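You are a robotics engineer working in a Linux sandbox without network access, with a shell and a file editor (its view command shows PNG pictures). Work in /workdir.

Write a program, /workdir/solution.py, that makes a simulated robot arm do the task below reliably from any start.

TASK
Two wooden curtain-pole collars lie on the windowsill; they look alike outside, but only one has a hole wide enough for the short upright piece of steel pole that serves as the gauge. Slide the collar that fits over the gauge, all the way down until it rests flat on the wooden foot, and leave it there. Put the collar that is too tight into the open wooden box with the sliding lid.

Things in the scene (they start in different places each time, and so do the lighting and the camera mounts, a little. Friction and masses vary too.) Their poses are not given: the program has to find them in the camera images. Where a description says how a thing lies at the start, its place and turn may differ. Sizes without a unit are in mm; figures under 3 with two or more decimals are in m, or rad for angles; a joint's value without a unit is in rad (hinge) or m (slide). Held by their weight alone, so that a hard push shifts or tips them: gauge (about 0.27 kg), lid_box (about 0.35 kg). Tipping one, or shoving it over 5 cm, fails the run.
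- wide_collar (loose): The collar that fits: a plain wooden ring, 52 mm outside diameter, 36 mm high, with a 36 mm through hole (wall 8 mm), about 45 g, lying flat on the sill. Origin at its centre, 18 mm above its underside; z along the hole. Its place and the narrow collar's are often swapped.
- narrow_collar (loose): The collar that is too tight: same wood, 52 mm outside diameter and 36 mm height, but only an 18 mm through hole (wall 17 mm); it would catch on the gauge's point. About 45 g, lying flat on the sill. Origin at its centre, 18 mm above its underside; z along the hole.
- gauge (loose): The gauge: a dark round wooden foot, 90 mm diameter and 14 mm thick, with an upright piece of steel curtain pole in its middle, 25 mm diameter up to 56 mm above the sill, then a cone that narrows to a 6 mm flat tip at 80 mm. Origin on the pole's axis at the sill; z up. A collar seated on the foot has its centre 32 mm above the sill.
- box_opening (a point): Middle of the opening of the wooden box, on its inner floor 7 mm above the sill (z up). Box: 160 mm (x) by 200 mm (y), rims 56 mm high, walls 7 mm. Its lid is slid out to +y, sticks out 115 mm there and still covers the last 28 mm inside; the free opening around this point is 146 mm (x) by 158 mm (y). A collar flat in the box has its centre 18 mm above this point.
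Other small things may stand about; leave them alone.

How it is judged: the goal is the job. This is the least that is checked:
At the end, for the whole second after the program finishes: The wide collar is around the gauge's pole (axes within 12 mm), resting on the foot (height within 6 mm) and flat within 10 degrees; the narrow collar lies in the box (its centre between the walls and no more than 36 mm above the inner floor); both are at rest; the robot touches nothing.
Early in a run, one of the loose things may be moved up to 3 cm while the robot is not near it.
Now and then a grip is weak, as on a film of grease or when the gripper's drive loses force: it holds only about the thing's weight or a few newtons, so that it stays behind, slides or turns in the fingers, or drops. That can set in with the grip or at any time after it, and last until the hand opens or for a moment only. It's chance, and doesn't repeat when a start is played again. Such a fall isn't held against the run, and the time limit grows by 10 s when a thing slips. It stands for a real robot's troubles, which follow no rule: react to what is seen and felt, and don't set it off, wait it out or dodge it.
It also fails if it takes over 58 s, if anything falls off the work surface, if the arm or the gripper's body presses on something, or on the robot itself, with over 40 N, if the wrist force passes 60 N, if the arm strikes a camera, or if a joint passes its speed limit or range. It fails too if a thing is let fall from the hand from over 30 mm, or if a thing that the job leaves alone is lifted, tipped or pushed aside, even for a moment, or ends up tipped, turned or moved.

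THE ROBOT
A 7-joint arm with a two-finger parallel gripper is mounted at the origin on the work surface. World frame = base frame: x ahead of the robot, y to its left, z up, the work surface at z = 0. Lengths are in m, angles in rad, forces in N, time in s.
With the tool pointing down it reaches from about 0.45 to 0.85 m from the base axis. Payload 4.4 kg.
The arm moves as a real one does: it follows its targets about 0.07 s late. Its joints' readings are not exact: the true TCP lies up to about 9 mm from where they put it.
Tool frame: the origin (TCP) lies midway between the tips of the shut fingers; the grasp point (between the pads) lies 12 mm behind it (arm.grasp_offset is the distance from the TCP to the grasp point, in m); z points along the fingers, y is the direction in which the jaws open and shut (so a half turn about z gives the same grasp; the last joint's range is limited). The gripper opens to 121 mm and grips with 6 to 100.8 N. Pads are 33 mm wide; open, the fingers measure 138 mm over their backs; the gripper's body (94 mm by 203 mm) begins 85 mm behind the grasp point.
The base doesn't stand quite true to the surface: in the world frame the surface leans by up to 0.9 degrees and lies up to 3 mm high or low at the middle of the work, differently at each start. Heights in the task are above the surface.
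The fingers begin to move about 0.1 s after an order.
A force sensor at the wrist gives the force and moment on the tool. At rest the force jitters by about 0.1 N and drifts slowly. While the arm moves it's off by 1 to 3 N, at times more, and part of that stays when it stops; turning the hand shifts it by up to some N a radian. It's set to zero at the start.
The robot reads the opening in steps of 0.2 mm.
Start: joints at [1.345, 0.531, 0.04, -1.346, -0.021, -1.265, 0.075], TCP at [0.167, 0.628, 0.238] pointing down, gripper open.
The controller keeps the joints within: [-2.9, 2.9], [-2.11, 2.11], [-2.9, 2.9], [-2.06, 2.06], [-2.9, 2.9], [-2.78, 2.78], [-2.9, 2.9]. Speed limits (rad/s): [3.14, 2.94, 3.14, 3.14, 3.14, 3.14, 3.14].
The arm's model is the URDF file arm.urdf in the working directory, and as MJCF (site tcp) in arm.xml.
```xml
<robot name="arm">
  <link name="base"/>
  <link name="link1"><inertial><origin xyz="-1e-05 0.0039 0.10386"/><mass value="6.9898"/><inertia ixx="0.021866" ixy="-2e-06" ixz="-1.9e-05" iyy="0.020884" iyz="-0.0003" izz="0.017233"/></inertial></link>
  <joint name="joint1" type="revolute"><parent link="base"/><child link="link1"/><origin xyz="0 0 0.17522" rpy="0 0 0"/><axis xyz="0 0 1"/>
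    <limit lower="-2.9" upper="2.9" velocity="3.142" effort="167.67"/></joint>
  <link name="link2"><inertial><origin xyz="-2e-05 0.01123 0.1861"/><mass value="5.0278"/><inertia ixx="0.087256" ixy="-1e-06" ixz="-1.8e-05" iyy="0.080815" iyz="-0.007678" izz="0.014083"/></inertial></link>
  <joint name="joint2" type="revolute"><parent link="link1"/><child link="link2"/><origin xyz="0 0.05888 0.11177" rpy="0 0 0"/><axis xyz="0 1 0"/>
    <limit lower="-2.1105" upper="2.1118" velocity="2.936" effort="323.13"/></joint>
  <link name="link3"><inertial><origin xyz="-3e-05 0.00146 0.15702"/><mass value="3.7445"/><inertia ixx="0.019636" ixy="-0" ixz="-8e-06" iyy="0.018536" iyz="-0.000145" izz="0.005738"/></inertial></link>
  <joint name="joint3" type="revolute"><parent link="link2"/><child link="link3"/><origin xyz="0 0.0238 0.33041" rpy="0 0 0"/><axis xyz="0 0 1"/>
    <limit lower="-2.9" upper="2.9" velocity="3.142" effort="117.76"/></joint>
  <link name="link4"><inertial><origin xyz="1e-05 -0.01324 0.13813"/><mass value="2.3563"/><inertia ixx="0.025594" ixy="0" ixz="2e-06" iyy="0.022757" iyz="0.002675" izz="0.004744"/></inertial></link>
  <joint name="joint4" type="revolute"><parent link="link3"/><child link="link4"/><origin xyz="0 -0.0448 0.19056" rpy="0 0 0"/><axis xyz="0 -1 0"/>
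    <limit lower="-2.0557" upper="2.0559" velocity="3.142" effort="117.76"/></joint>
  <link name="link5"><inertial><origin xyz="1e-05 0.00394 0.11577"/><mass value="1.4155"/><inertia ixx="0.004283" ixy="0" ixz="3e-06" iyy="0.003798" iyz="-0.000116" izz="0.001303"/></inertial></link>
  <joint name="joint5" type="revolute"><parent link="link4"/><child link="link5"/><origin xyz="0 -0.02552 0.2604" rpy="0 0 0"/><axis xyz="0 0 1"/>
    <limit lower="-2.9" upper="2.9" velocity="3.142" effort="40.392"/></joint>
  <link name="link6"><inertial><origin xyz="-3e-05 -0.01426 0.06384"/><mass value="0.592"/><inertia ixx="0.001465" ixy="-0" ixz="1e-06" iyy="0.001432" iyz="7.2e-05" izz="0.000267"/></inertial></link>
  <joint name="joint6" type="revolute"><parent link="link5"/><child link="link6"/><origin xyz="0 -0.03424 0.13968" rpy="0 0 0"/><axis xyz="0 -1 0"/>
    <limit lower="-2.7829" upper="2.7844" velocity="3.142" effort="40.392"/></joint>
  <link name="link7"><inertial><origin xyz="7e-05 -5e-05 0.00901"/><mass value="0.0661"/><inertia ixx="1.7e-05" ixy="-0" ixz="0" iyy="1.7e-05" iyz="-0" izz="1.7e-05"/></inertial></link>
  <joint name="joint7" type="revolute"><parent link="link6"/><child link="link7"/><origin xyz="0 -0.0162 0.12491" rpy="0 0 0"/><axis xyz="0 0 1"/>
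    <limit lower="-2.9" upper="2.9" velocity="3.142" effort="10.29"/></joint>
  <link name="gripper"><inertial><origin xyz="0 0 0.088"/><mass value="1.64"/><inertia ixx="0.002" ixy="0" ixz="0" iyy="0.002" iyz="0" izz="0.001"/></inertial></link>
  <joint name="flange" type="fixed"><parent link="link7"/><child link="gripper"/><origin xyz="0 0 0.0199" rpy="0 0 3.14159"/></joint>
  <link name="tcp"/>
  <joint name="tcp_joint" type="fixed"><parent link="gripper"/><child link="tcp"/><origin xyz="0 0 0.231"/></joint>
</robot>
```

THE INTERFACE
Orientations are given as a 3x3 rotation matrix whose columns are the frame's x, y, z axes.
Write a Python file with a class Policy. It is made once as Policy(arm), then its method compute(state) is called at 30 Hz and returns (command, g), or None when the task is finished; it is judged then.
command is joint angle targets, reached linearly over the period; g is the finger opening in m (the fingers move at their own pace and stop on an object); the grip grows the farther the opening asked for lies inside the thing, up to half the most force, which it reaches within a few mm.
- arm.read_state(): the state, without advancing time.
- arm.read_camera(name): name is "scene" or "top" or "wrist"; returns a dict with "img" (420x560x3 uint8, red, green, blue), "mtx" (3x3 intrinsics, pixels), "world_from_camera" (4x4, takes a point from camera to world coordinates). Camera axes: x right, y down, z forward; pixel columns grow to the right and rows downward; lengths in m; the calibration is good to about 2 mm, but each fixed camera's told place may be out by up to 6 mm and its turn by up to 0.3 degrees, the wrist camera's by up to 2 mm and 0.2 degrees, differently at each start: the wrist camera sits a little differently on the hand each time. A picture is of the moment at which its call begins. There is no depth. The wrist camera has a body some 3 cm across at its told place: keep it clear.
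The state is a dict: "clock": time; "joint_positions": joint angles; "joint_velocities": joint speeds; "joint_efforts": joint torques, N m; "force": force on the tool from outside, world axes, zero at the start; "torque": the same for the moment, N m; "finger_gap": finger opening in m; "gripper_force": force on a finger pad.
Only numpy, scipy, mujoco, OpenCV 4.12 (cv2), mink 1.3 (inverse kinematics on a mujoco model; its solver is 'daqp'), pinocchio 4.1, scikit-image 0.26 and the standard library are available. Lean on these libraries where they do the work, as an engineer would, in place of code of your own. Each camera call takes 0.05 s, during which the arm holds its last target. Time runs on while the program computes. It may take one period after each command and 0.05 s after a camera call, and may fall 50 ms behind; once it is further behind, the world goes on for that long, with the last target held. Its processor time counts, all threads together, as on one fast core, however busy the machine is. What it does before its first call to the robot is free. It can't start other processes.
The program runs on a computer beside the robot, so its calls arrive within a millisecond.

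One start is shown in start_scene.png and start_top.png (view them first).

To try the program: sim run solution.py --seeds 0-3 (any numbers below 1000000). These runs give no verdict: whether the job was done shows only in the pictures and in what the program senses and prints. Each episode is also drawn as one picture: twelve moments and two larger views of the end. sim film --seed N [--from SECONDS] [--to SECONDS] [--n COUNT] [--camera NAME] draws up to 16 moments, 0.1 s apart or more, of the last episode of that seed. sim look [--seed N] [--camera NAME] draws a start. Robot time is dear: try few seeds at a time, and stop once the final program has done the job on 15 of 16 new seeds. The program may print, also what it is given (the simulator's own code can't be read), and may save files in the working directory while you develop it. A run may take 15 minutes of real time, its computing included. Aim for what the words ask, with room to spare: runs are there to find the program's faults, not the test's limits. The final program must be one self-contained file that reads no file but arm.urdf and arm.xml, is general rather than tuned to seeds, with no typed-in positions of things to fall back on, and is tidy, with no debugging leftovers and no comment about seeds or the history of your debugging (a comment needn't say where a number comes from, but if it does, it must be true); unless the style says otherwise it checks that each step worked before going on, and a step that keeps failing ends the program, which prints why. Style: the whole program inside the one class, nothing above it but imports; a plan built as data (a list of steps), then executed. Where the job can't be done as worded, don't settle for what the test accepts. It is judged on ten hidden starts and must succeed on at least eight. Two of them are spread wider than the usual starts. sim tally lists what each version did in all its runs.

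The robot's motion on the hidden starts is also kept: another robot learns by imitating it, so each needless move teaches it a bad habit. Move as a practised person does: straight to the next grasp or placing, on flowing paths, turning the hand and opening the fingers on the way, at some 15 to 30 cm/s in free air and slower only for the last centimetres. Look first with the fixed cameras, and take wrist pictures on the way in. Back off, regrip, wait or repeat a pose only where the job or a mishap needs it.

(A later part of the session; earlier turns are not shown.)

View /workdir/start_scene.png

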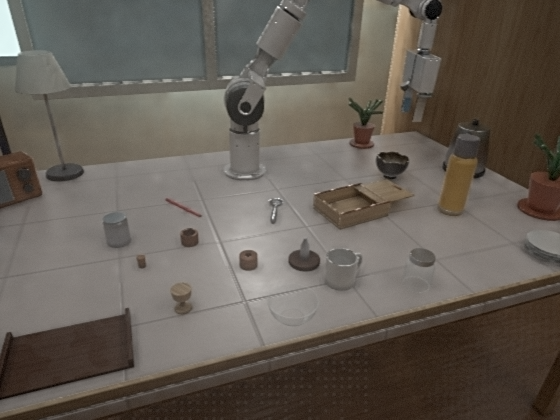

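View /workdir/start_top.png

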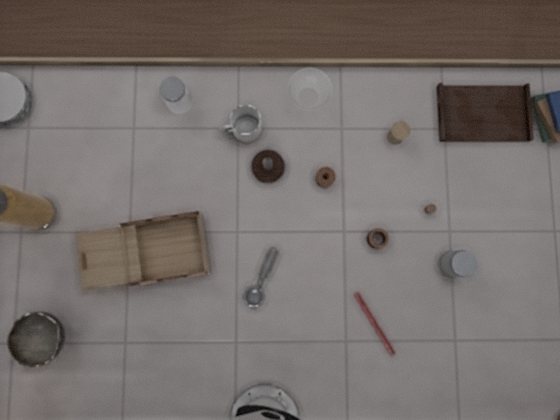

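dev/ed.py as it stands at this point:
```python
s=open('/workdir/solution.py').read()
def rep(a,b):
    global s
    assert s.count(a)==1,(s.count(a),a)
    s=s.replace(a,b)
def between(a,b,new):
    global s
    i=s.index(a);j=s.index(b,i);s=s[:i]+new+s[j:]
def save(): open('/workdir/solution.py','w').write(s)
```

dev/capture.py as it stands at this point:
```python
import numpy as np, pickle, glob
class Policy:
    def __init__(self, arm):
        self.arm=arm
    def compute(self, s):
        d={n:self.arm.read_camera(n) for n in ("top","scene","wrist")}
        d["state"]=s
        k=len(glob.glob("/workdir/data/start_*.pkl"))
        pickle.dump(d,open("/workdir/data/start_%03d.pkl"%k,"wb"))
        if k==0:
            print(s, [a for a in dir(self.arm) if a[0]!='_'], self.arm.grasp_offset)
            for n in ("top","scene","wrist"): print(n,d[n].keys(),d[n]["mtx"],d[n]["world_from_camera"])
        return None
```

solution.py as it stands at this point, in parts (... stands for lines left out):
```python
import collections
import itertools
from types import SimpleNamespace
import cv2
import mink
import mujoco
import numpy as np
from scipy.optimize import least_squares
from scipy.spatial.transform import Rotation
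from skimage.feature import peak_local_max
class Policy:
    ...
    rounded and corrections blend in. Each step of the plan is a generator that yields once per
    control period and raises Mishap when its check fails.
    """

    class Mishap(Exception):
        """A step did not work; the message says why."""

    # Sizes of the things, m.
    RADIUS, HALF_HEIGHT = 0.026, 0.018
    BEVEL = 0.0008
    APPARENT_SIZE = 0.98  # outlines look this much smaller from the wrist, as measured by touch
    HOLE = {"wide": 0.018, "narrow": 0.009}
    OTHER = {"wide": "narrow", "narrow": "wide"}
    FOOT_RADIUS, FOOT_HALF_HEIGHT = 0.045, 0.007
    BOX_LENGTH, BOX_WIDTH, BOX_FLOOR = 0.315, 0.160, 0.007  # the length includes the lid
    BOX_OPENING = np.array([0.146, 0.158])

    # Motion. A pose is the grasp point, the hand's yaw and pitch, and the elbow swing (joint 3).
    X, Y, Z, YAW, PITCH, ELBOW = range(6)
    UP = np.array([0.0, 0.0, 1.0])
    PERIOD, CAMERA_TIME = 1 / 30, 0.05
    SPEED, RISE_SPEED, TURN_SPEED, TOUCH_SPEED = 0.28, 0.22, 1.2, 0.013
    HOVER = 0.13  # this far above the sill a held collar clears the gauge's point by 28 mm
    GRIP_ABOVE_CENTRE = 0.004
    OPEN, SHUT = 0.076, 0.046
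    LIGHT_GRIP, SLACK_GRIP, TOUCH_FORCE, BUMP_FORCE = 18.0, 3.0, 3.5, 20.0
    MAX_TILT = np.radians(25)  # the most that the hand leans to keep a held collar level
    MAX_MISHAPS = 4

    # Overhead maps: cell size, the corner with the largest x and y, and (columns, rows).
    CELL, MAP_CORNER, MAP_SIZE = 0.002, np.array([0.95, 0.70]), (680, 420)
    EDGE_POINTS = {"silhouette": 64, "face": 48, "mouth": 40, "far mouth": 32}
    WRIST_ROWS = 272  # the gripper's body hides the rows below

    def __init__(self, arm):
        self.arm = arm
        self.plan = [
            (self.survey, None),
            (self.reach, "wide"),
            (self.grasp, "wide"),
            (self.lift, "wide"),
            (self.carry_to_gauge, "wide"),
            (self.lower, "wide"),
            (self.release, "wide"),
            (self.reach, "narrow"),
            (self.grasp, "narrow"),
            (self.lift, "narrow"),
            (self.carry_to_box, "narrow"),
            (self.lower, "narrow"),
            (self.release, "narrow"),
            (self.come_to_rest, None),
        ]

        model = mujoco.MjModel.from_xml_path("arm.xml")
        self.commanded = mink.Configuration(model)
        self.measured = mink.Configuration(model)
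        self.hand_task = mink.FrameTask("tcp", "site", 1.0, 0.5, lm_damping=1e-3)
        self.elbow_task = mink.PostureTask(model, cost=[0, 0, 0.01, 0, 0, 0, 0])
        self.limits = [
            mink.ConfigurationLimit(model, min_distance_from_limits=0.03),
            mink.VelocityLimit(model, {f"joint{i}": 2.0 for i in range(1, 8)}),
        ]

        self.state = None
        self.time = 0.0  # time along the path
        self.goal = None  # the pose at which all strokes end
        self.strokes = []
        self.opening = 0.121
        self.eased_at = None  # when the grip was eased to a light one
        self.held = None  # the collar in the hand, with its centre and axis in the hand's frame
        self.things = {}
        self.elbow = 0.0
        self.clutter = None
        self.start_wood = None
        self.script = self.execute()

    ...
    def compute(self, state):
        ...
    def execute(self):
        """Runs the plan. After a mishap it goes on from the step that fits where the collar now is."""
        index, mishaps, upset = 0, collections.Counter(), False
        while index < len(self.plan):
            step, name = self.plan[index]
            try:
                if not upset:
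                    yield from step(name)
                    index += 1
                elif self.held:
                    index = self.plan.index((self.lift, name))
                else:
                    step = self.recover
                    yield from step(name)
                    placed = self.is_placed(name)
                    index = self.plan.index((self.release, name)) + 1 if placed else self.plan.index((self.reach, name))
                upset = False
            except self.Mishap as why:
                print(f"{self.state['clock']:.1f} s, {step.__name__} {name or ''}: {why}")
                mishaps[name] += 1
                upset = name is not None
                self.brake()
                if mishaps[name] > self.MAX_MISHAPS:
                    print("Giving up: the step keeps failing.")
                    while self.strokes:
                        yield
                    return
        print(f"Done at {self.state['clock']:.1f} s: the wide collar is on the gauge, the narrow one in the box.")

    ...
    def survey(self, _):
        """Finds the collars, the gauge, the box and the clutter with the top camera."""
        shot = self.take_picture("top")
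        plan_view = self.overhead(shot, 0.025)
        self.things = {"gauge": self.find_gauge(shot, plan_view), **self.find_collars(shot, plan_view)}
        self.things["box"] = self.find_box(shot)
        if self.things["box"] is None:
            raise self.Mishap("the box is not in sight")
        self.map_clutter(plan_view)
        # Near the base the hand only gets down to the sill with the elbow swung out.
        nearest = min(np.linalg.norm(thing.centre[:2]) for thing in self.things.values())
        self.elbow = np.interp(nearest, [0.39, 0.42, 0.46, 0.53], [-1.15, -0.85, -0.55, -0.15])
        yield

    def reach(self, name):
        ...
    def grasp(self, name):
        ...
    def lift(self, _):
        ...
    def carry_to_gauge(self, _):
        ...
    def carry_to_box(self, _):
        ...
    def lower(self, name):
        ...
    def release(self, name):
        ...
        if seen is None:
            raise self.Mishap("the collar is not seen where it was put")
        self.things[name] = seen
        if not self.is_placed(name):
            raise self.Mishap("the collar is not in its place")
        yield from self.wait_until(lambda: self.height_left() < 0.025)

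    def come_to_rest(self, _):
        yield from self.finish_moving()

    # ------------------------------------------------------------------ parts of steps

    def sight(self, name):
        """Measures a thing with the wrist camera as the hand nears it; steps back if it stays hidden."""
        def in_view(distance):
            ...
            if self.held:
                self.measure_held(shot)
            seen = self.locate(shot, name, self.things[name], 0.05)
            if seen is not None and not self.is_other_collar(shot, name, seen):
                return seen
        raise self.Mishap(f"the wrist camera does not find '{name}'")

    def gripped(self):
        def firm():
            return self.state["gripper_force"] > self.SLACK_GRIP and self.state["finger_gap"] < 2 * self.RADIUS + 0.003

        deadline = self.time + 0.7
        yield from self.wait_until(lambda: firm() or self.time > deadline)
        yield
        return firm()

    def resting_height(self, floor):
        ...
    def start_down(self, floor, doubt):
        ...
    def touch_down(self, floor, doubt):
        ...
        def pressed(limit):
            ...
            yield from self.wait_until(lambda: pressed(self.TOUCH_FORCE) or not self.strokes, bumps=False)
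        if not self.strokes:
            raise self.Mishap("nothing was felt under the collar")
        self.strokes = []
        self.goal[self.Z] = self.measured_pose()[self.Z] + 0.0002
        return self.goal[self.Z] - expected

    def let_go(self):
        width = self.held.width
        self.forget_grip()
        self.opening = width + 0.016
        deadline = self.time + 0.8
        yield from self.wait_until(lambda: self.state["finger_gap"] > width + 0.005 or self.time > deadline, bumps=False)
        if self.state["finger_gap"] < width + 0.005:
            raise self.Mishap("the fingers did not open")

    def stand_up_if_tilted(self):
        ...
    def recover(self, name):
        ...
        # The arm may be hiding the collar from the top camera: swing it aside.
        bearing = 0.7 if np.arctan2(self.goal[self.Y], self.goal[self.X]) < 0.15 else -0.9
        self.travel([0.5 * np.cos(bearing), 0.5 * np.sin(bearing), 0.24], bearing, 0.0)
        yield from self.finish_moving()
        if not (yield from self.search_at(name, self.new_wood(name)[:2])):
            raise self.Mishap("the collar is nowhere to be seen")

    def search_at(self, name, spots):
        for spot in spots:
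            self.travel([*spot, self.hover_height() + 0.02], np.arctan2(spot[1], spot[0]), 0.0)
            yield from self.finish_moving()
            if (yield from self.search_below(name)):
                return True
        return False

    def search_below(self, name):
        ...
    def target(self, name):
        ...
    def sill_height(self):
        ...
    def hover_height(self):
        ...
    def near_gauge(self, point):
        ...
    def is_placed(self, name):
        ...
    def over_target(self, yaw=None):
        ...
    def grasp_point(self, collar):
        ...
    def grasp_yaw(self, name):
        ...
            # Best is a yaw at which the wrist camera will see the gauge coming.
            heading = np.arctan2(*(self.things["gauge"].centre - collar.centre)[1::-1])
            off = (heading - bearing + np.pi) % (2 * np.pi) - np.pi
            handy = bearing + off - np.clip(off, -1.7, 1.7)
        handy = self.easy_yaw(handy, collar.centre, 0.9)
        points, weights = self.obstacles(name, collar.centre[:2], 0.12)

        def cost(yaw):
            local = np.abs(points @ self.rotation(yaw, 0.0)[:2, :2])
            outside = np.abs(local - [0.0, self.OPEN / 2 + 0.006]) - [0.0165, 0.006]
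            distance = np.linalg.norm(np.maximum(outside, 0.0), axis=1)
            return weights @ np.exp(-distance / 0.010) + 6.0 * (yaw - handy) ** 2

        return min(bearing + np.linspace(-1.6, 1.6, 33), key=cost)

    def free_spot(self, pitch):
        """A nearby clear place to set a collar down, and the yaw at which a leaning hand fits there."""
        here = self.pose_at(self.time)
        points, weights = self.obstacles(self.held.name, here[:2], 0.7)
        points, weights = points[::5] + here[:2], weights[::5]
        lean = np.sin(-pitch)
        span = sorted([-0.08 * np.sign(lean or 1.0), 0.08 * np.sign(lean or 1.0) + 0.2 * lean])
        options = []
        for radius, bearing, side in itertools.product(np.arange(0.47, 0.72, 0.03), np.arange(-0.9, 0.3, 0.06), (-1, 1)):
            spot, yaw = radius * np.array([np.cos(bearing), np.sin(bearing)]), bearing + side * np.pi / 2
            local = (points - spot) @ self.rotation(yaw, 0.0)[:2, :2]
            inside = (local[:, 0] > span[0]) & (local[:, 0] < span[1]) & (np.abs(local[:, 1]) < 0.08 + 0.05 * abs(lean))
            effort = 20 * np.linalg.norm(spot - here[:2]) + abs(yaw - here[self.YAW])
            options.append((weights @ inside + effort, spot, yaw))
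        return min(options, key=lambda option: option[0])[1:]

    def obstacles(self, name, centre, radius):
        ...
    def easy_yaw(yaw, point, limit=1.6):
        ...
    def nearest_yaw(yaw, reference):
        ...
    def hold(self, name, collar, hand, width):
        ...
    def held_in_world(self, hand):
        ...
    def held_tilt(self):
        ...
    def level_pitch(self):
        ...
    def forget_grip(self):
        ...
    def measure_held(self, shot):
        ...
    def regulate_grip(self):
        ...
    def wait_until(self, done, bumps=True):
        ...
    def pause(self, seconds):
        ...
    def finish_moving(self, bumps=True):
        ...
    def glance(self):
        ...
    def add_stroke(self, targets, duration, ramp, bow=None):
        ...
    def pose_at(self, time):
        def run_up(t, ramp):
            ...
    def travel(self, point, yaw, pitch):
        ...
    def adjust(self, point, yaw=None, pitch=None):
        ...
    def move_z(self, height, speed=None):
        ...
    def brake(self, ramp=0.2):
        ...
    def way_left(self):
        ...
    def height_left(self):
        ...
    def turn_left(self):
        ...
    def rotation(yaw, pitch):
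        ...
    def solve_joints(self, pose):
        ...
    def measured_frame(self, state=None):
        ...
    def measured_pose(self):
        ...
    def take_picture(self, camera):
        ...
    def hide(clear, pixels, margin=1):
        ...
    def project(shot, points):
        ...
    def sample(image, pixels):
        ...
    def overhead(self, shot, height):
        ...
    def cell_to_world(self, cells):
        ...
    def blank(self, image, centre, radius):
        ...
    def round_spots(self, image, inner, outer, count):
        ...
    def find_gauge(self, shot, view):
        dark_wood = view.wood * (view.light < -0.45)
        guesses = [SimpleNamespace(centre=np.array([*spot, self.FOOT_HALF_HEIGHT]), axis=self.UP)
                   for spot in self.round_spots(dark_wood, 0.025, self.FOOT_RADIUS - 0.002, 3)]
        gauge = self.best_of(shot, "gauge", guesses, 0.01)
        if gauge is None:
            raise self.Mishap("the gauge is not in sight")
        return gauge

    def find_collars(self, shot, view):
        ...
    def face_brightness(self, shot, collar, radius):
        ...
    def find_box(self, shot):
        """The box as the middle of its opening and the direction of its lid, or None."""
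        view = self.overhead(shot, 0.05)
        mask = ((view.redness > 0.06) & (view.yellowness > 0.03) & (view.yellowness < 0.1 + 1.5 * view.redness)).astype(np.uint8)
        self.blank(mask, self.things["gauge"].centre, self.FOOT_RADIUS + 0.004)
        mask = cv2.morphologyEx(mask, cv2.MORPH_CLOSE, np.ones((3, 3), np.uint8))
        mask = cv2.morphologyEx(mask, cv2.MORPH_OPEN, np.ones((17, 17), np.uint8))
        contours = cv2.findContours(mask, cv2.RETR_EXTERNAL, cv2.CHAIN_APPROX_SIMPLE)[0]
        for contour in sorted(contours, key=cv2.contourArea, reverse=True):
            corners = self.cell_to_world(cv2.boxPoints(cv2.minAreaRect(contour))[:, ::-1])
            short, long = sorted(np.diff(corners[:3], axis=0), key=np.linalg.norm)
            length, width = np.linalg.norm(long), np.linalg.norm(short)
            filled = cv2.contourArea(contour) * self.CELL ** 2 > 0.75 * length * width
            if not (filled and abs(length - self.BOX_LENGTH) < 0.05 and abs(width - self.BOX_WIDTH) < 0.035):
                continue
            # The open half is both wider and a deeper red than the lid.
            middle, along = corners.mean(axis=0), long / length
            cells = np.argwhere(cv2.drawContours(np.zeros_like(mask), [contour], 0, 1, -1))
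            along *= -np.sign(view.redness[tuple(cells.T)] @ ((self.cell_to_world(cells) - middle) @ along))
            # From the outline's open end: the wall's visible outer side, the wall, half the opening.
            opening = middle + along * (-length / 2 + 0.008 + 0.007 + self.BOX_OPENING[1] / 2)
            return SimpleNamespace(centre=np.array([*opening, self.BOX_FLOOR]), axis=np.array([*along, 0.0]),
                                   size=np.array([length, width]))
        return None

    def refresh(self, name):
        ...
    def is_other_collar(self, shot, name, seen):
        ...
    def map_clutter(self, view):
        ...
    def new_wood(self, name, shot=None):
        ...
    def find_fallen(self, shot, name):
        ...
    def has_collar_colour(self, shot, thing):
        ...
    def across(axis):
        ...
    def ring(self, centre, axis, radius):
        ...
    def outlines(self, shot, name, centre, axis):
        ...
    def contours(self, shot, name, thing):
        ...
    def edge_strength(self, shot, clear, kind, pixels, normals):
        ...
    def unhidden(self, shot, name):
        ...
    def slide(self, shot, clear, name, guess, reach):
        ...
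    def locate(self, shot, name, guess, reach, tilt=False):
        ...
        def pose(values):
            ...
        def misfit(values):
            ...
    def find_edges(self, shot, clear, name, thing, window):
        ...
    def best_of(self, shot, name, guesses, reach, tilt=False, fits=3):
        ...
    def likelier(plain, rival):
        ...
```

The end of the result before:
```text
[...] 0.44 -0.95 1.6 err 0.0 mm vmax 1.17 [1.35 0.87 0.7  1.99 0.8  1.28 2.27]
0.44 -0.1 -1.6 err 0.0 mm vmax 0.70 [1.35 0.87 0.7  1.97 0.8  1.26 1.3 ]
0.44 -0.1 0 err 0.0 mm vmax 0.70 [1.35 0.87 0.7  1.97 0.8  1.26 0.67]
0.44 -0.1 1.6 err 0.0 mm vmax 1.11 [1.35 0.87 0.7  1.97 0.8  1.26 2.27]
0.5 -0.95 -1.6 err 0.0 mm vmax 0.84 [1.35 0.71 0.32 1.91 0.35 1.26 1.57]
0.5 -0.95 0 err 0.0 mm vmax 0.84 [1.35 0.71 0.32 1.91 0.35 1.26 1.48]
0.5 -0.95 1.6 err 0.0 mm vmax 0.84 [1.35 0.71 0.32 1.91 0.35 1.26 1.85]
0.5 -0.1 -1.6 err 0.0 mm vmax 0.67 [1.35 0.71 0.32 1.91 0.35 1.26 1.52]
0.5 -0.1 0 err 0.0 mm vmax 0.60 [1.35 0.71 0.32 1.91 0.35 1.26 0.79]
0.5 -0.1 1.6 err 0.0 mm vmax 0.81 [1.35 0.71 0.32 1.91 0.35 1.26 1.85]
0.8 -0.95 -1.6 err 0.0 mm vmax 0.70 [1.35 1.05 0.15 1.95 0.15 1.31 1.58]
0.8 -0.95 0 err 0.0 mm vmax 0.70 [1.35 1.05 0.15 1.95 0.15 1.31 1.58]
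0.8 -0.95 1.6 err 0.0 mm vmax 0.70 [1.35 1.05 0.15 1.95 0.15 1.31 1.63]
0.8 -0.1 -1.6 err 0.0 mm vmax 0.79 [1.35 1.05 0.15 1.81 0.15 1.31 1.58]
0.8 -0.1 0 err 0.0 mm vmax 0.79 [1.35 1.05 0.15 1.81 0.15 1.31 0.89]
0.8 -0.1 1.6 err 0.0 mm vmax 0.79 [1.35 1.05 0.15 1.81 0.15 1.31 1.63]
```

```bash
cd /workdir/dev; python3 - <<'E'
from ed import *
rep('''view.wood * (view.light < -0.45)''','''view.wood * np.clip((-0.15 - view.light) / 0.3, 0, 1)''')
rep('self.FOOT_RADIUS - 0.002, 3)]','self.FOOT_RADIUS - 0.002, 5)]')
rep('''        deadline = self.time + 0.8
        yield from self.wait_until(lambda: self.state["finger_gap"] > width + 0.005 or self.time > deadline, bumps=False)
        if self.state["finger_gap"] < width + 0.005:
''','''        free, deadline = width + 0.005, self.time + 0.8
        yield from self.wait_until(lambda: self.state["finger_gap"] > free or self.time > deadline, bumps=False)
        if self.state["finger_gap"] < free:
''')
between('        span = sorted(','            effort =','''        along = (min(0.0, 0.2 * lean) - 0.08, max(0.0, 0.2 * lean) + 0.08)
        half_width = 0.08 + 0.05 * abs(lean)
        options = []
        radii, bearings = np.arange(0.47, 0.72, 0.03), np.arange(-0.9, 0.3, 0.06)
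        for radius, bearing, side in itertools.product(radii, bearings, (-1, 1)):
            spot, yaw = radius * np.array([np.cos(bearing), np.sin(bearing)]), bearing + side * np.pi / 2
            local = (points - spot) @ self.rotation(yaw, 0.0)[:2, :2]
            inside = (local[:, 0] > along[0]) & (local[:, 0] < along[1]) & (np.abs(local[:, 1]) < half_width)
''')
rep('''        mask = ((view.redness > 0.06) & (view.yellowness > 0.03) & (view.yellowness < 0.1 + 1.5 * view.redness)).astype(np.uint8)
''','''        wooden = (view.redness > 0.06) & (view.yellowness > 0.03) & (view.yellowness < 0.1 + 1.5 * view.redness)
        mask = wooden.astype(np.uint8)
''')
rep('''    def come_to_rest(self, _):
''','''    def come_to_rest(self, _):
        """Lets the last rise run out, clear of everything."""
''')
rep('''    def gripped(self):
''','''    def gripped(self):
        """Waits for the closing fingers; returns whether they press on something."""
''')
rep('''    def let_go(self):
''','''    def let_go(self):
        """Opens the fingers just enough to free the collar."""
''')
rep('''    def search_at(self, name, spots):
''','''    def search_at(self, name, spots):
        """Visits likely spots until the collar is found; returns whether it was."""
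''')
between('    # Sizes of the things','    def __init__','''    # Sizes of the things, m.
    RADIUS, HALF_HEIGHT, BEVEL = 0.026, 0.018, 0.0008
    HOLE = {"wide": 0.018, "narrow": 0.009}
    OTHER = {"wide": "narrow", "narrow": "wide"}
    FOOT_RADIUS, FOOT_HALF_HEIGHT = 0.045, 0.007
    BOX_LENGTH, BOX_WIDTH, BOX_FLOOR = 0.315, 0.160, 0.007  # the length includes the lid
    BOX_OPENING = np.array([0.146, 0.158])

    # Motion. A pose is the grasp point, the hand's yaw and pitch, and the elbow swing (joint 3).
    X, Y, Z, YAW, PITCH, ELBOW = range(6)
    UP = np.array([0.0, 0.0, 1.0])
    PERIOD, CAMERA_TIME = 1 / 30, 0.05  # s
    SPEED, RISE_SPEED, TOUCH_SPEED = 0.28, 0.22, 0.013  # m/s
    TURN_SPEED = 1.2  # rad/s
    HOVER = 0.13  # this far above the sill a held collar clears the gauge's point by 28 mm
    MAX_TILT = np.radians(25)  # the most that the hand leans to keep a held collar level
    MAX_MISHAPS = 4  # for each collar

    # Gripping and feeling.
    OPEN, SHUT, GRIP_ABOVE_CENTRE = 0.076, 0.046, 0.004  # m
    LIGHT_GRIP, SLACK_GRIP, TOUCH_FORCE, BUMP_FORCE = 18.0, 3.0, 3.5, 20.0  # N

    # Seeing. Overhead maps have a cell size, a corner with the largest x and y, and (columns, rows).
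    CELL, MAP_CORNER, MAP_SIZE = 0.002, np.array([0.95, 0.70]), (680, 420)
    EDGE_POINTS = {"silhouette": 64, "face": 48, "mouth": 40, "far mouth": 32}
    APPARENT_SIZE = 0.98  # outlines look this much smaller from the wrist, as measured by touch
    WRIST_ROWS = 272  # the gripper's body hides the rows below

''')
rep('''                    placed = self.is_placed(name)
                    index = self.plan.index((self.release, name)) + 1 if placed else self.plan.index((self.reach, name))
''','''                    first, last = self.plan.index((self.reach, name)), self.plan.index((self.release, name))
                    index = last + 1 if self.is_placed(name) else first
''')
rep('''        def cost(yaw):
            local = np.abs(points @ self.rotation(yaw, 0.0)[:2, :2])
            outside = np.abs(local - [0.0, self.OPEN / 2 + 0.006]) - [0.0165, 0.006]
''','''        finger = np.array([0.0165, 0.006])  # half its width and thickness

        def cost(yaw):
            local = np.abs(points @ self.rotation(yaw, 0.0)[:2, :2])
            outside = np.abs(local - [0.0, self.OPEN / 2 + finger[1]]) - finger
''')
rep('0.12)\n\n        finger','0.12)\n        finger')
rep('''        # Near the base the hand only''','''        # Near the base the hand only''')
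save()
E
cd ..; awk 'length>120{print FNR": "length}' solution.py; mkdir -p data/old; mv data/start_* data/old/; sim run dev/capture.py --seeds 100-123 | grep -c ran; OMP_NUM_THREADS=1 python3 dev/off.py | cut -c1-150; sed -n '/-- pictures/,$p' solution.py | head -250
```

View /workdir/pics/o.png

```text
24
0 0.10s g1.00 [-0.0995  0.995 ]  [0.52 -0.25 s1.00 h0.54 w1.08] [0.41 -0.27 s0.95 h0.34 w0.80] [0.79 -0.36 s0.78 h-0.01 w1.07]
1 0.10s g1.00 [0.0712 0.9975]  [0.59 -0.33 s1.00 h0.42 w1.04] [0.50 -0.26 s0.80 h0.38 w0.75] [0.79 -0.36 s0.88 h-0.00 w1.06]
2 0.09s g1.00 [-0.2375  0.9714]  [0.52 -0.31 s1.00 h0.39 w1.06] [0.53 -0.18 s0.89 h0.42 w0.72] [0.75 -0.43 s0.69 h0.00 w1.07]
3 0.10s g1.00 [0.0854 0.9963]  [0.43 -0.21 s0.88 h0.60 w1.07] [0.53 -0.19 s1.00 h0.45 w0.75] [0.77 -0.40 s0.89 h0.00 w1.08]
4 0.10s g1.00 [0.04   0.9992]  [0.57 -0.28 s1.00 h0.49 w1.07] [0.67 -0.08 s0.95 h0.50 w0.76] [0.75 -0.40 s0.86 h-0.01 w1.07]
5 0.09s g1.00 [-0.2873  0.9578]  [0.38 -0.31 s0.86 h0.53 w1.06] [0.58 -0.30 s0.92 h0.62 w0.69] [0.76 -0.36 s0.83 h0.02 w1.05]
6 0.10s g1.00 [0.1789 0.9839]  [0.53 -0.21 s1.00 h0.45 w1.05] [0.61 -0.27 s0.98 h0.37 w0.73] [0.81 -0.40 s0.83 h0.01 w1.08]
7 0.10s g1.00 [-0.025   0.9997]  [0.49 -0.31 s0.97 h0.47 w1.06] [0.56 -0.39 s0.92 h0.51 w0.74] [0.80 -0.35 s0.91 h-0.02 w1.10]
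8 0.10s g1.00 [-0.  1.]  [0.38 -0.32 s1.00 h0.38 w1.02] [0.51 -0.21 s1.00 h0.27 w0.82] [0.73 -0.44 s0.83 h-0.02 w1.07]
9 0.10s g1.00 [-0.23    0.9732]  [0.57 -0.33 s0.98 h0.47 w1.05] [0.51 -0.23 s0.95 h0.39 w0.81] [0.77 -0.40 s0.81 h-0.00 w1.07]
10 0.10s g1.00 [-0.1222  0.9925]  [0.44 -0.26 s1.00 h0.50 w1.09] [0.61 -0.11 s1.00 h0.37 w0.81] [0.81 -0.38 s0.81 h-0.01 w1.09]
11 0.10s g1.00 [-0.2747  0.9615]  [0.38 -0.25 s0.97 h0.43 w1.04] [0.51 -0.29 s0.64 h0.41 w0.68] [0.76 -0.36 s0.86 h-0.01 w1.11]
12 0.10s g1.00 [-0.1351  0.9908]  [0.49 -0.28 s0.94 h0.50 w1.10] [0.57 -0.25 s0.81 h0.47 w0.71] [0.78 -0.37 s0.89 h0.01 w1.08]
13 0.09s g1.00 [0.1961 0.9806]  [0.66 -0.26 s0.97 h0.41 w1.05] [0.47 -0.23 s0.92 h0.39 w0.74] [0.78 -0.42 s0.78 h-0.02 w1.05]
14 0.09s g1.00 [0.0644 0.9979]  [0.33 -0.35 s1.00 h0.46 w1.08] [0.66 -0.21 s0.94 h0.46 w0.73] [0.78 -0.41 s0.78 h0.00 w1.06]
15 0.09s g1.00 [-0.  1.]  [0.57 -0.36 s1.00 h0.47 w1.05] [0.38 -0.34 s1.00 h0.36 w0.83] [0.78 -0.40 s0.84 h0.01 w1.10]
16 0.09s g1.00 [0.0733 0.9973]  [0.54 -0.24 s0.92 h0.53 w1.05] [0.65 -0.16 s0.98 h0.38 w0.76] [0.77 -0.41 s0.80 h-0.02 w1.06]
17 0.09s g1.00 [-0.0476  0.9989]  [0.47 -0.24 s1.00 h0.37 w1.04] [0.63 -0.26 s1.00 h0.38 w0.78] [0.75 -0.39 s0.84 h-0.01 w1.07]
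18 0.10s g1.00 [-0.249   0.9685]  [0.57 -0.20 s1.00 h0.56 w1.07] [0.44 -0.26 s0.73 h0.48 w0.70] [0.73 -0.35 s0.88 h-0.01 w1.07]
19 0.10s g1.00 [0.2841 0.9588]  [0.47 -0.29 s1.00 h0.53 w1.06] [0.60 -0.19 s1.00 h0.42 w0.82] [0.76 -0.39 s0.72 h-0.00 w1.07]
20 0.10s g1.00 [0.0777 0.997 ]  [0.56 -0.34 s1.00 h0.43 w1.06] [0.51 -0.18 s0.89 h0.44 w0.73] [0.76 -0.36 s0.86 h-0.02 w1.07]
21 0.10s g1.00 [0.0779 0.997 ]  [0.38 -0.32 s1.00 h0.39 w1.04] [0.52 -0.35 s0.97 h0.45 w0.79] [0.78 -0.40 s0.80 h-0.01 w1.09]
22 0.10s g1.00 [0.124  0.9923]  [0.67 -0.16 s1.00 h0.43 w1.07] [0.44 -0.14 s1.00 h0.40 w0.79] [0.82 -0.40 s0.78 h-0.03 w1.07]
23 0.10s g1.00 [0.2609 0.9654]  [0.66 -0.27 s1.00 h0.31 w1.04] [0.79 -0.43 s0.86 h-0.02 w1.08] [0.48 -0.24 s1.00 h0.27 w0.86]
    # ------------------------------------------------------------------ pictures

    def take_picture(self, camera):
        """A picture scaled so that the sill is white, with its projection and what the hand hides."""
        state = self.arm.read_state()
        raw = self.arm.read_camera(camera)
        rgb = cv2.GaussianBlur(raw["img"].astype(np.float32), (0, 0), 0.8) + 1.0
        sample = rgb[:self.WRIST_ROWS if camera == "wrist" else None:6, ::6].reshape(-1, 3)
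        tint = np.abs(np.diff(np.log(sample))).max(axis=1)
        rgb /= np.median(sample[tint <= max(0.12, np.percentile(tint, 5))], axis=0)
        red, green, blue = cv2.split(rgb)
        shot = SimpleNamespace(
            rgb=rgb, hand=self.measured_frame(state), eye=raw["world_from_camera"][:3, 3],
            projection=raw["mtx"] @ np.linalg.inv(raw["world_from_camera"])[:3],
            focal=raw["mtx"][0, 0], close=camera == "wrist", window=np.zeros(red.shape, np.uint8))
        # One mix sets wood off against the sill, the other a collar's face against its walls and hole.
        shot.slopes = cv2.merge([cv2.Sobel(mix, -1, dx, 1 - dx, scale=1 / 8)
                                 for mix in (3 * red - 5 * green + blue, 3 * red - 2 * green) for dx in (1, 0)])
        shot.window[3:self.WRIST_ROWS if shot.close else -3, 3:-3] = 1
        shot.clear = shot.window.copy()
        if shot.close:
            turn, origin = shot.hand
            for side in (-1, 1):
                finger = np.array([[x, side * (state["finger_gap"] / 2 + y), z] for x in (-0.016, 0.016)
                                   for z, back in ((0.013, 0.011), (-0.07, 0.022)) for y in (-0.002, back)])
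                self.hide(shot.clear, self.project(shot, origin + finger @ turn.T))
        return shot

    @staticmethod
    def hide(clear, pixels, margin=1):
        hull = cv2.convexHull(np.round(pixels).astype(np.int32))
        cv2.fillConvexPoly(clear, hull, 0)
        cv2.polylines(clear, [hull], True, 0, margin)

    @staticmethod
    def project(shot, points):
        image = points @ shot.projection[:, :3].T + shot.projection[:, 3]
        return image[:, :2] / image[:, 2:]

    @staticmethod
    def sample(image, pixels):
        return cv2.remap(image, pixels.astype(np.float32), None, cv2.INTER_LINEAR)

    def overhead(self, shot, height):
        """The picture redrawn to scale on a level plane, as colour ratios that ignore shadows."""
        plane = np.array([[0, -self.CELL, self.MAP_CORNER[0]], [-self.CELL, 0, self.MAP_CORNER[1]],
                          [0, 0, height], [0, 0, 1]])
        rgb = np.where(shot.clear[..., None], shot.rgb, np.float32(1))
        rgb = cv2.warpPerspective(rgb, shot.projection @ plane, self.MAP_SIZE,
                                  flags=cv2.INTER_LINEAR | cv2.WARP_INVERSE_MAP, borderValue=(1, 1, 1))
        red, green, blue = cv2.split(cv2.log(rgb))
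        view = SimpleNamespace(redness=red - green, yellowness=green - blue, light=green)
        for ratio in (view.redness, view.yellowness):
            ratio -= np.median(ratio[::4, ::4])
        view.wood = np.clip(view.redness, 0, 0.15) * (view.yellowness > -0.03)
        return view

    def cell_to_world(self, cells):
        return self.MAP_CORNER - self.CELL * np.asarray(cells)

    def blank(self, image, centre, radius):
        row, column = np.round((self.MAP_CORNER - centre[:2]) / self.CELL).astype(int)
        cv2.circle(image, (int(column), int(row)), int(radius / self.CELL), 0, -1)

    def round_spots(self, image, inner, outer, count):
        """Places where a ring of the given radii stands out from its surroundings, best first."""
        half = int((outer + 0.016) / self.CELL)
        distance = self.CELL * np.hypot(*np.mgrid[-half:half + 1, -half:half + 1])
        ring, around = (distance >= inner) & (distance < outer), (distance > outer + 0.006) & (distance < outer + 0.016)
        response = cv2.filter2D(image, -1, (ring / ring.sum() - around / around.sum()).astype(np.float32))
        peaks = peak_local_max(response[::2, ::2], min_distance=6, threshold_abs=0.045, num_peaks=count)
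        return list(self.cell_to_world(2 * peaks))

    # ------------------------------------------------------------------ finding things from above

    def find_gauge(self, shot, view):
        dark_wood = view.wood * np.clip((-0.15 - view.light) / 0.3, 0, 1)
        guesses = [SimpleNamespace(centre=np.array([*spot, self.FOOT_HALF_HEIGHT]), axis=self.UP)
                   for spot in self.round_spots(dark_wood, 0.025, self.FOOT_RADIUS - 0.002, 5)]
        gauge = self.best_of(shot, "gauge", guesses, 0.01)
        if gauge is None:
            raise self.Mishap("the gauge is not in sight")
        return gauge

    def find_collars(self, shot, view):
        """The two round wooden things with the plainest holes; the larger hole is the wide collar's."""
        found = []
        for spot in self.round_spots(view.wood, 0.014, self.RADIUS, 8):
            guess = SimpleNamespace(centre=np.array([*spot, self.HALF_HEIGHT]), axis=self.UP)
            thing = self.locate(shot, "plain", guess, 0.008)
            if thing is not None:
                core, middle, rim = (self.face_brightness(shot, thing, radius) for radius in (0.003, 0.014, 0.021))
                found.append((1 - core / max(middle, rim), middle / rim, thing))
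        found = sorted(found, key=lambda entry: -entry[0] * entry[2].support)[:2]
        if len(found) < 2 or found[1][0] < 0.12:
            raise self.Mishap("the two collars are not in sight")
        wide, narrow = sorted(found, key=lambda entry: entry[1])
        return {"wide": wide[2], "narrow": narrow[2]}

    def face_brightness(self, shot, collar, radius):
        """How much a circle on the collar's upper face looks like lit wood."""
        circle = self.project(shot, self.ring(collar.centre + self.HALF_HEIGHT * self.UP, self.UP, radius))
        return np.median(self.sample(shot.rgb, circle[None])[0] @ [3, -2, 0])

    def find_box(self, shot):
        """The box as the middle of its opening and the direction of its lid, or None."""
        view = self.overhead(shot, 0.05)
        wooden = (view.redness > 0.06) & (view.yellowness > 0.03) & (view.yellowness < 0.1 + 1.5 * view.redness)
        mask = wooden.astype(np.uint8)
        self.blank(mask, self.things["gauge"].centre, self.FOOT_RADIUS + 0.004)
        mask = cv2.morphologyEx(mask, cv2.MORPH_CLOSE, np.ones((3, 3), np.uint8))
        mask = cv2.morphologyEx(mask, cv2.MORPH_OPEN, np.ones((17, 17), np.uint8))
        contours = cv2.findContours(mask, cv2.RETR_EXTERNAL, cv2.CHAIN_APPROX_SIMPLE)[0]
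        for contour in sorted(contours, key=cv2.contourArea, reverse=True):
            corners = self.cell_to_world(cv2.boxPoints(cv2.minAreaRect(contour))[:, ::-1])
            short, long = sorted(np.diff(corners[:3], axis=0), key=np.linalg.norm)
            length, width = np.linalg.norm(long), np.linalg.norm(short)
            filled = cv2.contourArea(contour) * self.CELL ** 2 > 0.75 * length * width
            if not (filled and abs(length - self.BOX_LENGTH) < 0.05 and abs(width - self.BOX_WIDTH) < 0.035):
                continue
            # The open half is both wider and a deeper red than the lid.
            middle, along = corners.mean(axis=0), long / length
            cells = np.argwhere(cv2.drawContours(np.zeros_like(mask), [contour], 0, 1, -1))
            along *= -np.sign(view.redness[tuple(cells.T)] @ ((self.cell_to_world(cells) - middle) @ along))
            # From the outline's open end: the wall's visible outer side, the wall, half the opening.
            opening = middle + along * (-length / 2 + 0.008 + 0.007 + self.BOX_OPENING[1] / 2)
            return SimpleNamespace(centre=np.array([*opening, self.BOX_FLOOR]), axis=np.array([*along, 0.0]),
                                   size=np.array([length, width]))
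        return None

    def refresh(self, name):
        """Finds a thing anew from above, in case it was moved, unless the arm hides part of it."""
        old, shot = self.things[name], self.take_picture("top")
        if name == "box":
            new = self.find_box(shot)
            whole = new is not None and np.abs(new.size - old.size).max() < 0.012 and new.axis @ old.axis > 0.9
        else:
            new = self.locate(shot, "gauge" if name == "gauge" else "plain", old, 0.035)
            whole = new is not None and new.support > 0.7
        if whole:
            self.things[name] = new

    def is_other_collar(self, shot, name, seen):
        """Whether the hole of a collar seen from close by shows it to be the other one; notes that."""
        if name not in self.OTHER or abs(seen.axis[2]) < 0.9:
            return False
        face = self.project(shot, self.ring(seen.centre + self.HALF_HEIGHT * self.UP, self.UP, 0.02))
        if self.sample(shot.clear, face[None]).mean() < 0.8:
            return False
        other = self.locate(shot, self.OTHER[name], seen, 0.003)
        if self.likelier(seen, other) is seen:
            return False
        self.things[self.OTHER[name]] = other
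        return True

    def map_clutter(self, view):
        """Notes all that is not bare sill; mere darkness may be a shadow and counts for less."""
        tinted = cv2.blur(np.hypot(view.redness, view.yellowness), (3, 3)) > 0.04
        light = np.clip(200 + 100 * view.light, 0, 255).astype(np.uint8)
        uneven = cv2.absdiff(cv2.medianBlur(light, 7), cv2.medianBlur(light, 75)) > 14
        weight = np.maximum(tinted, 0.2 * uneven).astype(np.float32)
        self.start_wood = view.wood.copy()
        self.blank(weight, self.things["gauge"].centre, self.FOOT_RADIUS + 0.01)
        for name in self.HOLE:
            self.blank(weight, self.things[name].centre, self.RADIUS + 0.012)
            self.blank(self.start_wood, self.things[name].centre, self.RADIUS + 0.012)
        cells = np.argwhere(weight)
        self.clutter = self.cell_to_world(cells), weight[tuple(cells.T)]

    def new_wood(self, name, shot=None):
        """Collar-sized wooden spots that were not there at the start, other than the other collar."""
        wood = self.overhead(shot or self.take_picture("top"), 0.025).wood
        spots = self.round_spots(np.maximum(wood - self.start_wood, 0), 0.008, 0.022, 6)
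        other = self.things[self.OTHER[name]].centre[:2]
        return [spot for spot in spots if np.linalg.norm(spot - other) > 0.035 and 0.38 < np.linalg.norm(spot) < 0.88]

    def find_fallen(self, shot, name):
        """The collar in a wrist picture, whether flat, leaning or on its side, or None."""
        sill, target = self.sill_height(), self.target(name)
        spots = [np.array([*spot, sill]) for spot in self.new_wood(name, shot)[:3]]
        if np.linalg.norm(target[:2] - self.goal[:2]) < 0.12:
            steps = (0.0,) if name == "wide" else (-0.04, 0.0, 0.04)
            spots += [target + [dx, dy, 0] for dx in steps for dy in steps]
        flat = [SimpleNamespace(centre=spot + self.HALF_HEIGHT * self.UP, axis=self.UP) for spot in spots]
        lying = [SimpleNamespace(centre=spot + self.RADIUS * self.UP, axis=np.array([np.cos(a), np.sin(a), 0.0]))
                 for spot in spots for a in np.arange(8) * np.pi / 8]
        seen = self.best_of(shot, name, flat, 0.03)
        if seen is None or seen.support < 0.75:
            seen = self.likelier(seen, self.best_of(shot, name, flat, 0.03, tilt=True))
            on_side = self.best_of(shot, name, lying, 0.025, tilt=True)
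            if on_side is not None and on_side.support > 0.7 and self.has_collar_colour(shot, on_side):
                seen = self.likelier(seen, on_side)
        return None if seen is None or self.is_other_collar(shot, name, seen) else seen

    def has_collar_colour(self, shot, thing):
        """Whether the middle of a thing is of the collars' red wood, not the box's yellow wood."""
        pixels = self.project(shot, self.ring(thing.centre, self.UP, 0.012))[None]
        red, green, blue = np.log(self.sample(shot.rgb, pixels)[0].T)
        return np.mean((red - green > 0.1) & (red - green > 0.85 * (green - blue))) > 0.5

    # ------------------------------------------------------------------ fitting outlines

    @staticmethod
    def across(axis):
        """Two unit vectors square to an axis and to each other."""
        x, y, z = axis if axis[2] >= 0 else -axis
        k = 1 / (1 + z)
        return np.array([[1 - k * x * x, -k * x * y, -x], [-k * x * y, 1 - k * y * y, -y]])

    def ring(self, centre, axis, radius):
        angles = np.arange(60) * np.pi / 30
        return centre + radius * np.stack([np.cos(angles), np.sin(angles)], axis=1) @ self.across(axis)

    def outlines(self, shot, name, centre, axis):
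        """Pixel sets whose convex hulls are the silhouette, the near face, and the hole's two ends."""
        radius, half = (self.FOOT_RADIUS, self.FOOT_HALF_HEIGHT) if name == "gauge" else (self.RADIUS, self.HALF_HEIGHT)
        to_face = half * axis * np.sign(axis @ (shot.eye - centre))
        circle = self.ring(np.zeros(3), axis, self.APPARENT_SIZE if shot.close else 1.0)
        hole, wall = self.HOLE.get(name, 0.0), 1 - self.BEVEL / half
        rims = [size * circle + end * to_face for size, end in
                ((radius, wall), (radius, -wall), (radius - self.BEVEL, 1), (hole, 1), (hole, -1))]
        top, base, face, mouth, far_mouth = self.project(shot, centre + np.vstack(rims)).reshape(5, -1, 2)
        return {"silhouette": np.vstack([top, base]), "face": face, "mouth": mouth, "far mouth": far_mouth}

    def contours(self, shot, name, thing):
        """Evenly spaced pixels, with outward normals, along the visible parts of each outline."""
        sight_line = (shot.eye - thing.centre) / np.linalg.norm(shot.eye - thing.centre)
        shows_hole = name in self.HOLE and abs(thing.axis @ sight_line) > 0.5
        outlines, result = self.outlines(shot, name, thing.centre, thing.axis), {}
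        for kind in self.EDGE_POINTS if shows_hole else ["silhouette"]:
            count = self.EDGE_POINTS[kind]
            hull = cv2.convexHull(outlines[kind].astype(np.float32))[:, 0]
            hull = np.vstack([hull, hull[:1]])
            arc = np.r_[0, np.cumsum(np.linalg.norm(np.diff(hull, axis=0), axis=1))]
            stations = np.arange(count) * arc[-1] / count
            points = np.stack([np.interp(stations, arc, column) for column in hull.T], axis=1)
            tangents = np.roll(points, -1, axis=0) - np.roll(points, 1, axis=0)
            normals = tangents[:, ::-1] * [1, -1] / np.linalg.norm(tangents, axis=1, keepdims=True)
            within = {"face": "silhouette", "far mouth": "mouth"}.get(kind)
            if within:
                edge, outward = result[within]
                keep = (points @ outward.T - np.sum(edge * outward, axis=1)).max(axis=1) < -4.0
                points, normals = points[keep], normals[keep]
            if len(points):
                result[kind] = points, normals
        return result

    def edge_strength(self, shot, clear, kind, pixels, normals):
        """How steeply the picture turns to wood on entering the thing, and where that can be seen."""
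        inward = normals if "mouth" in kind else -normals
```

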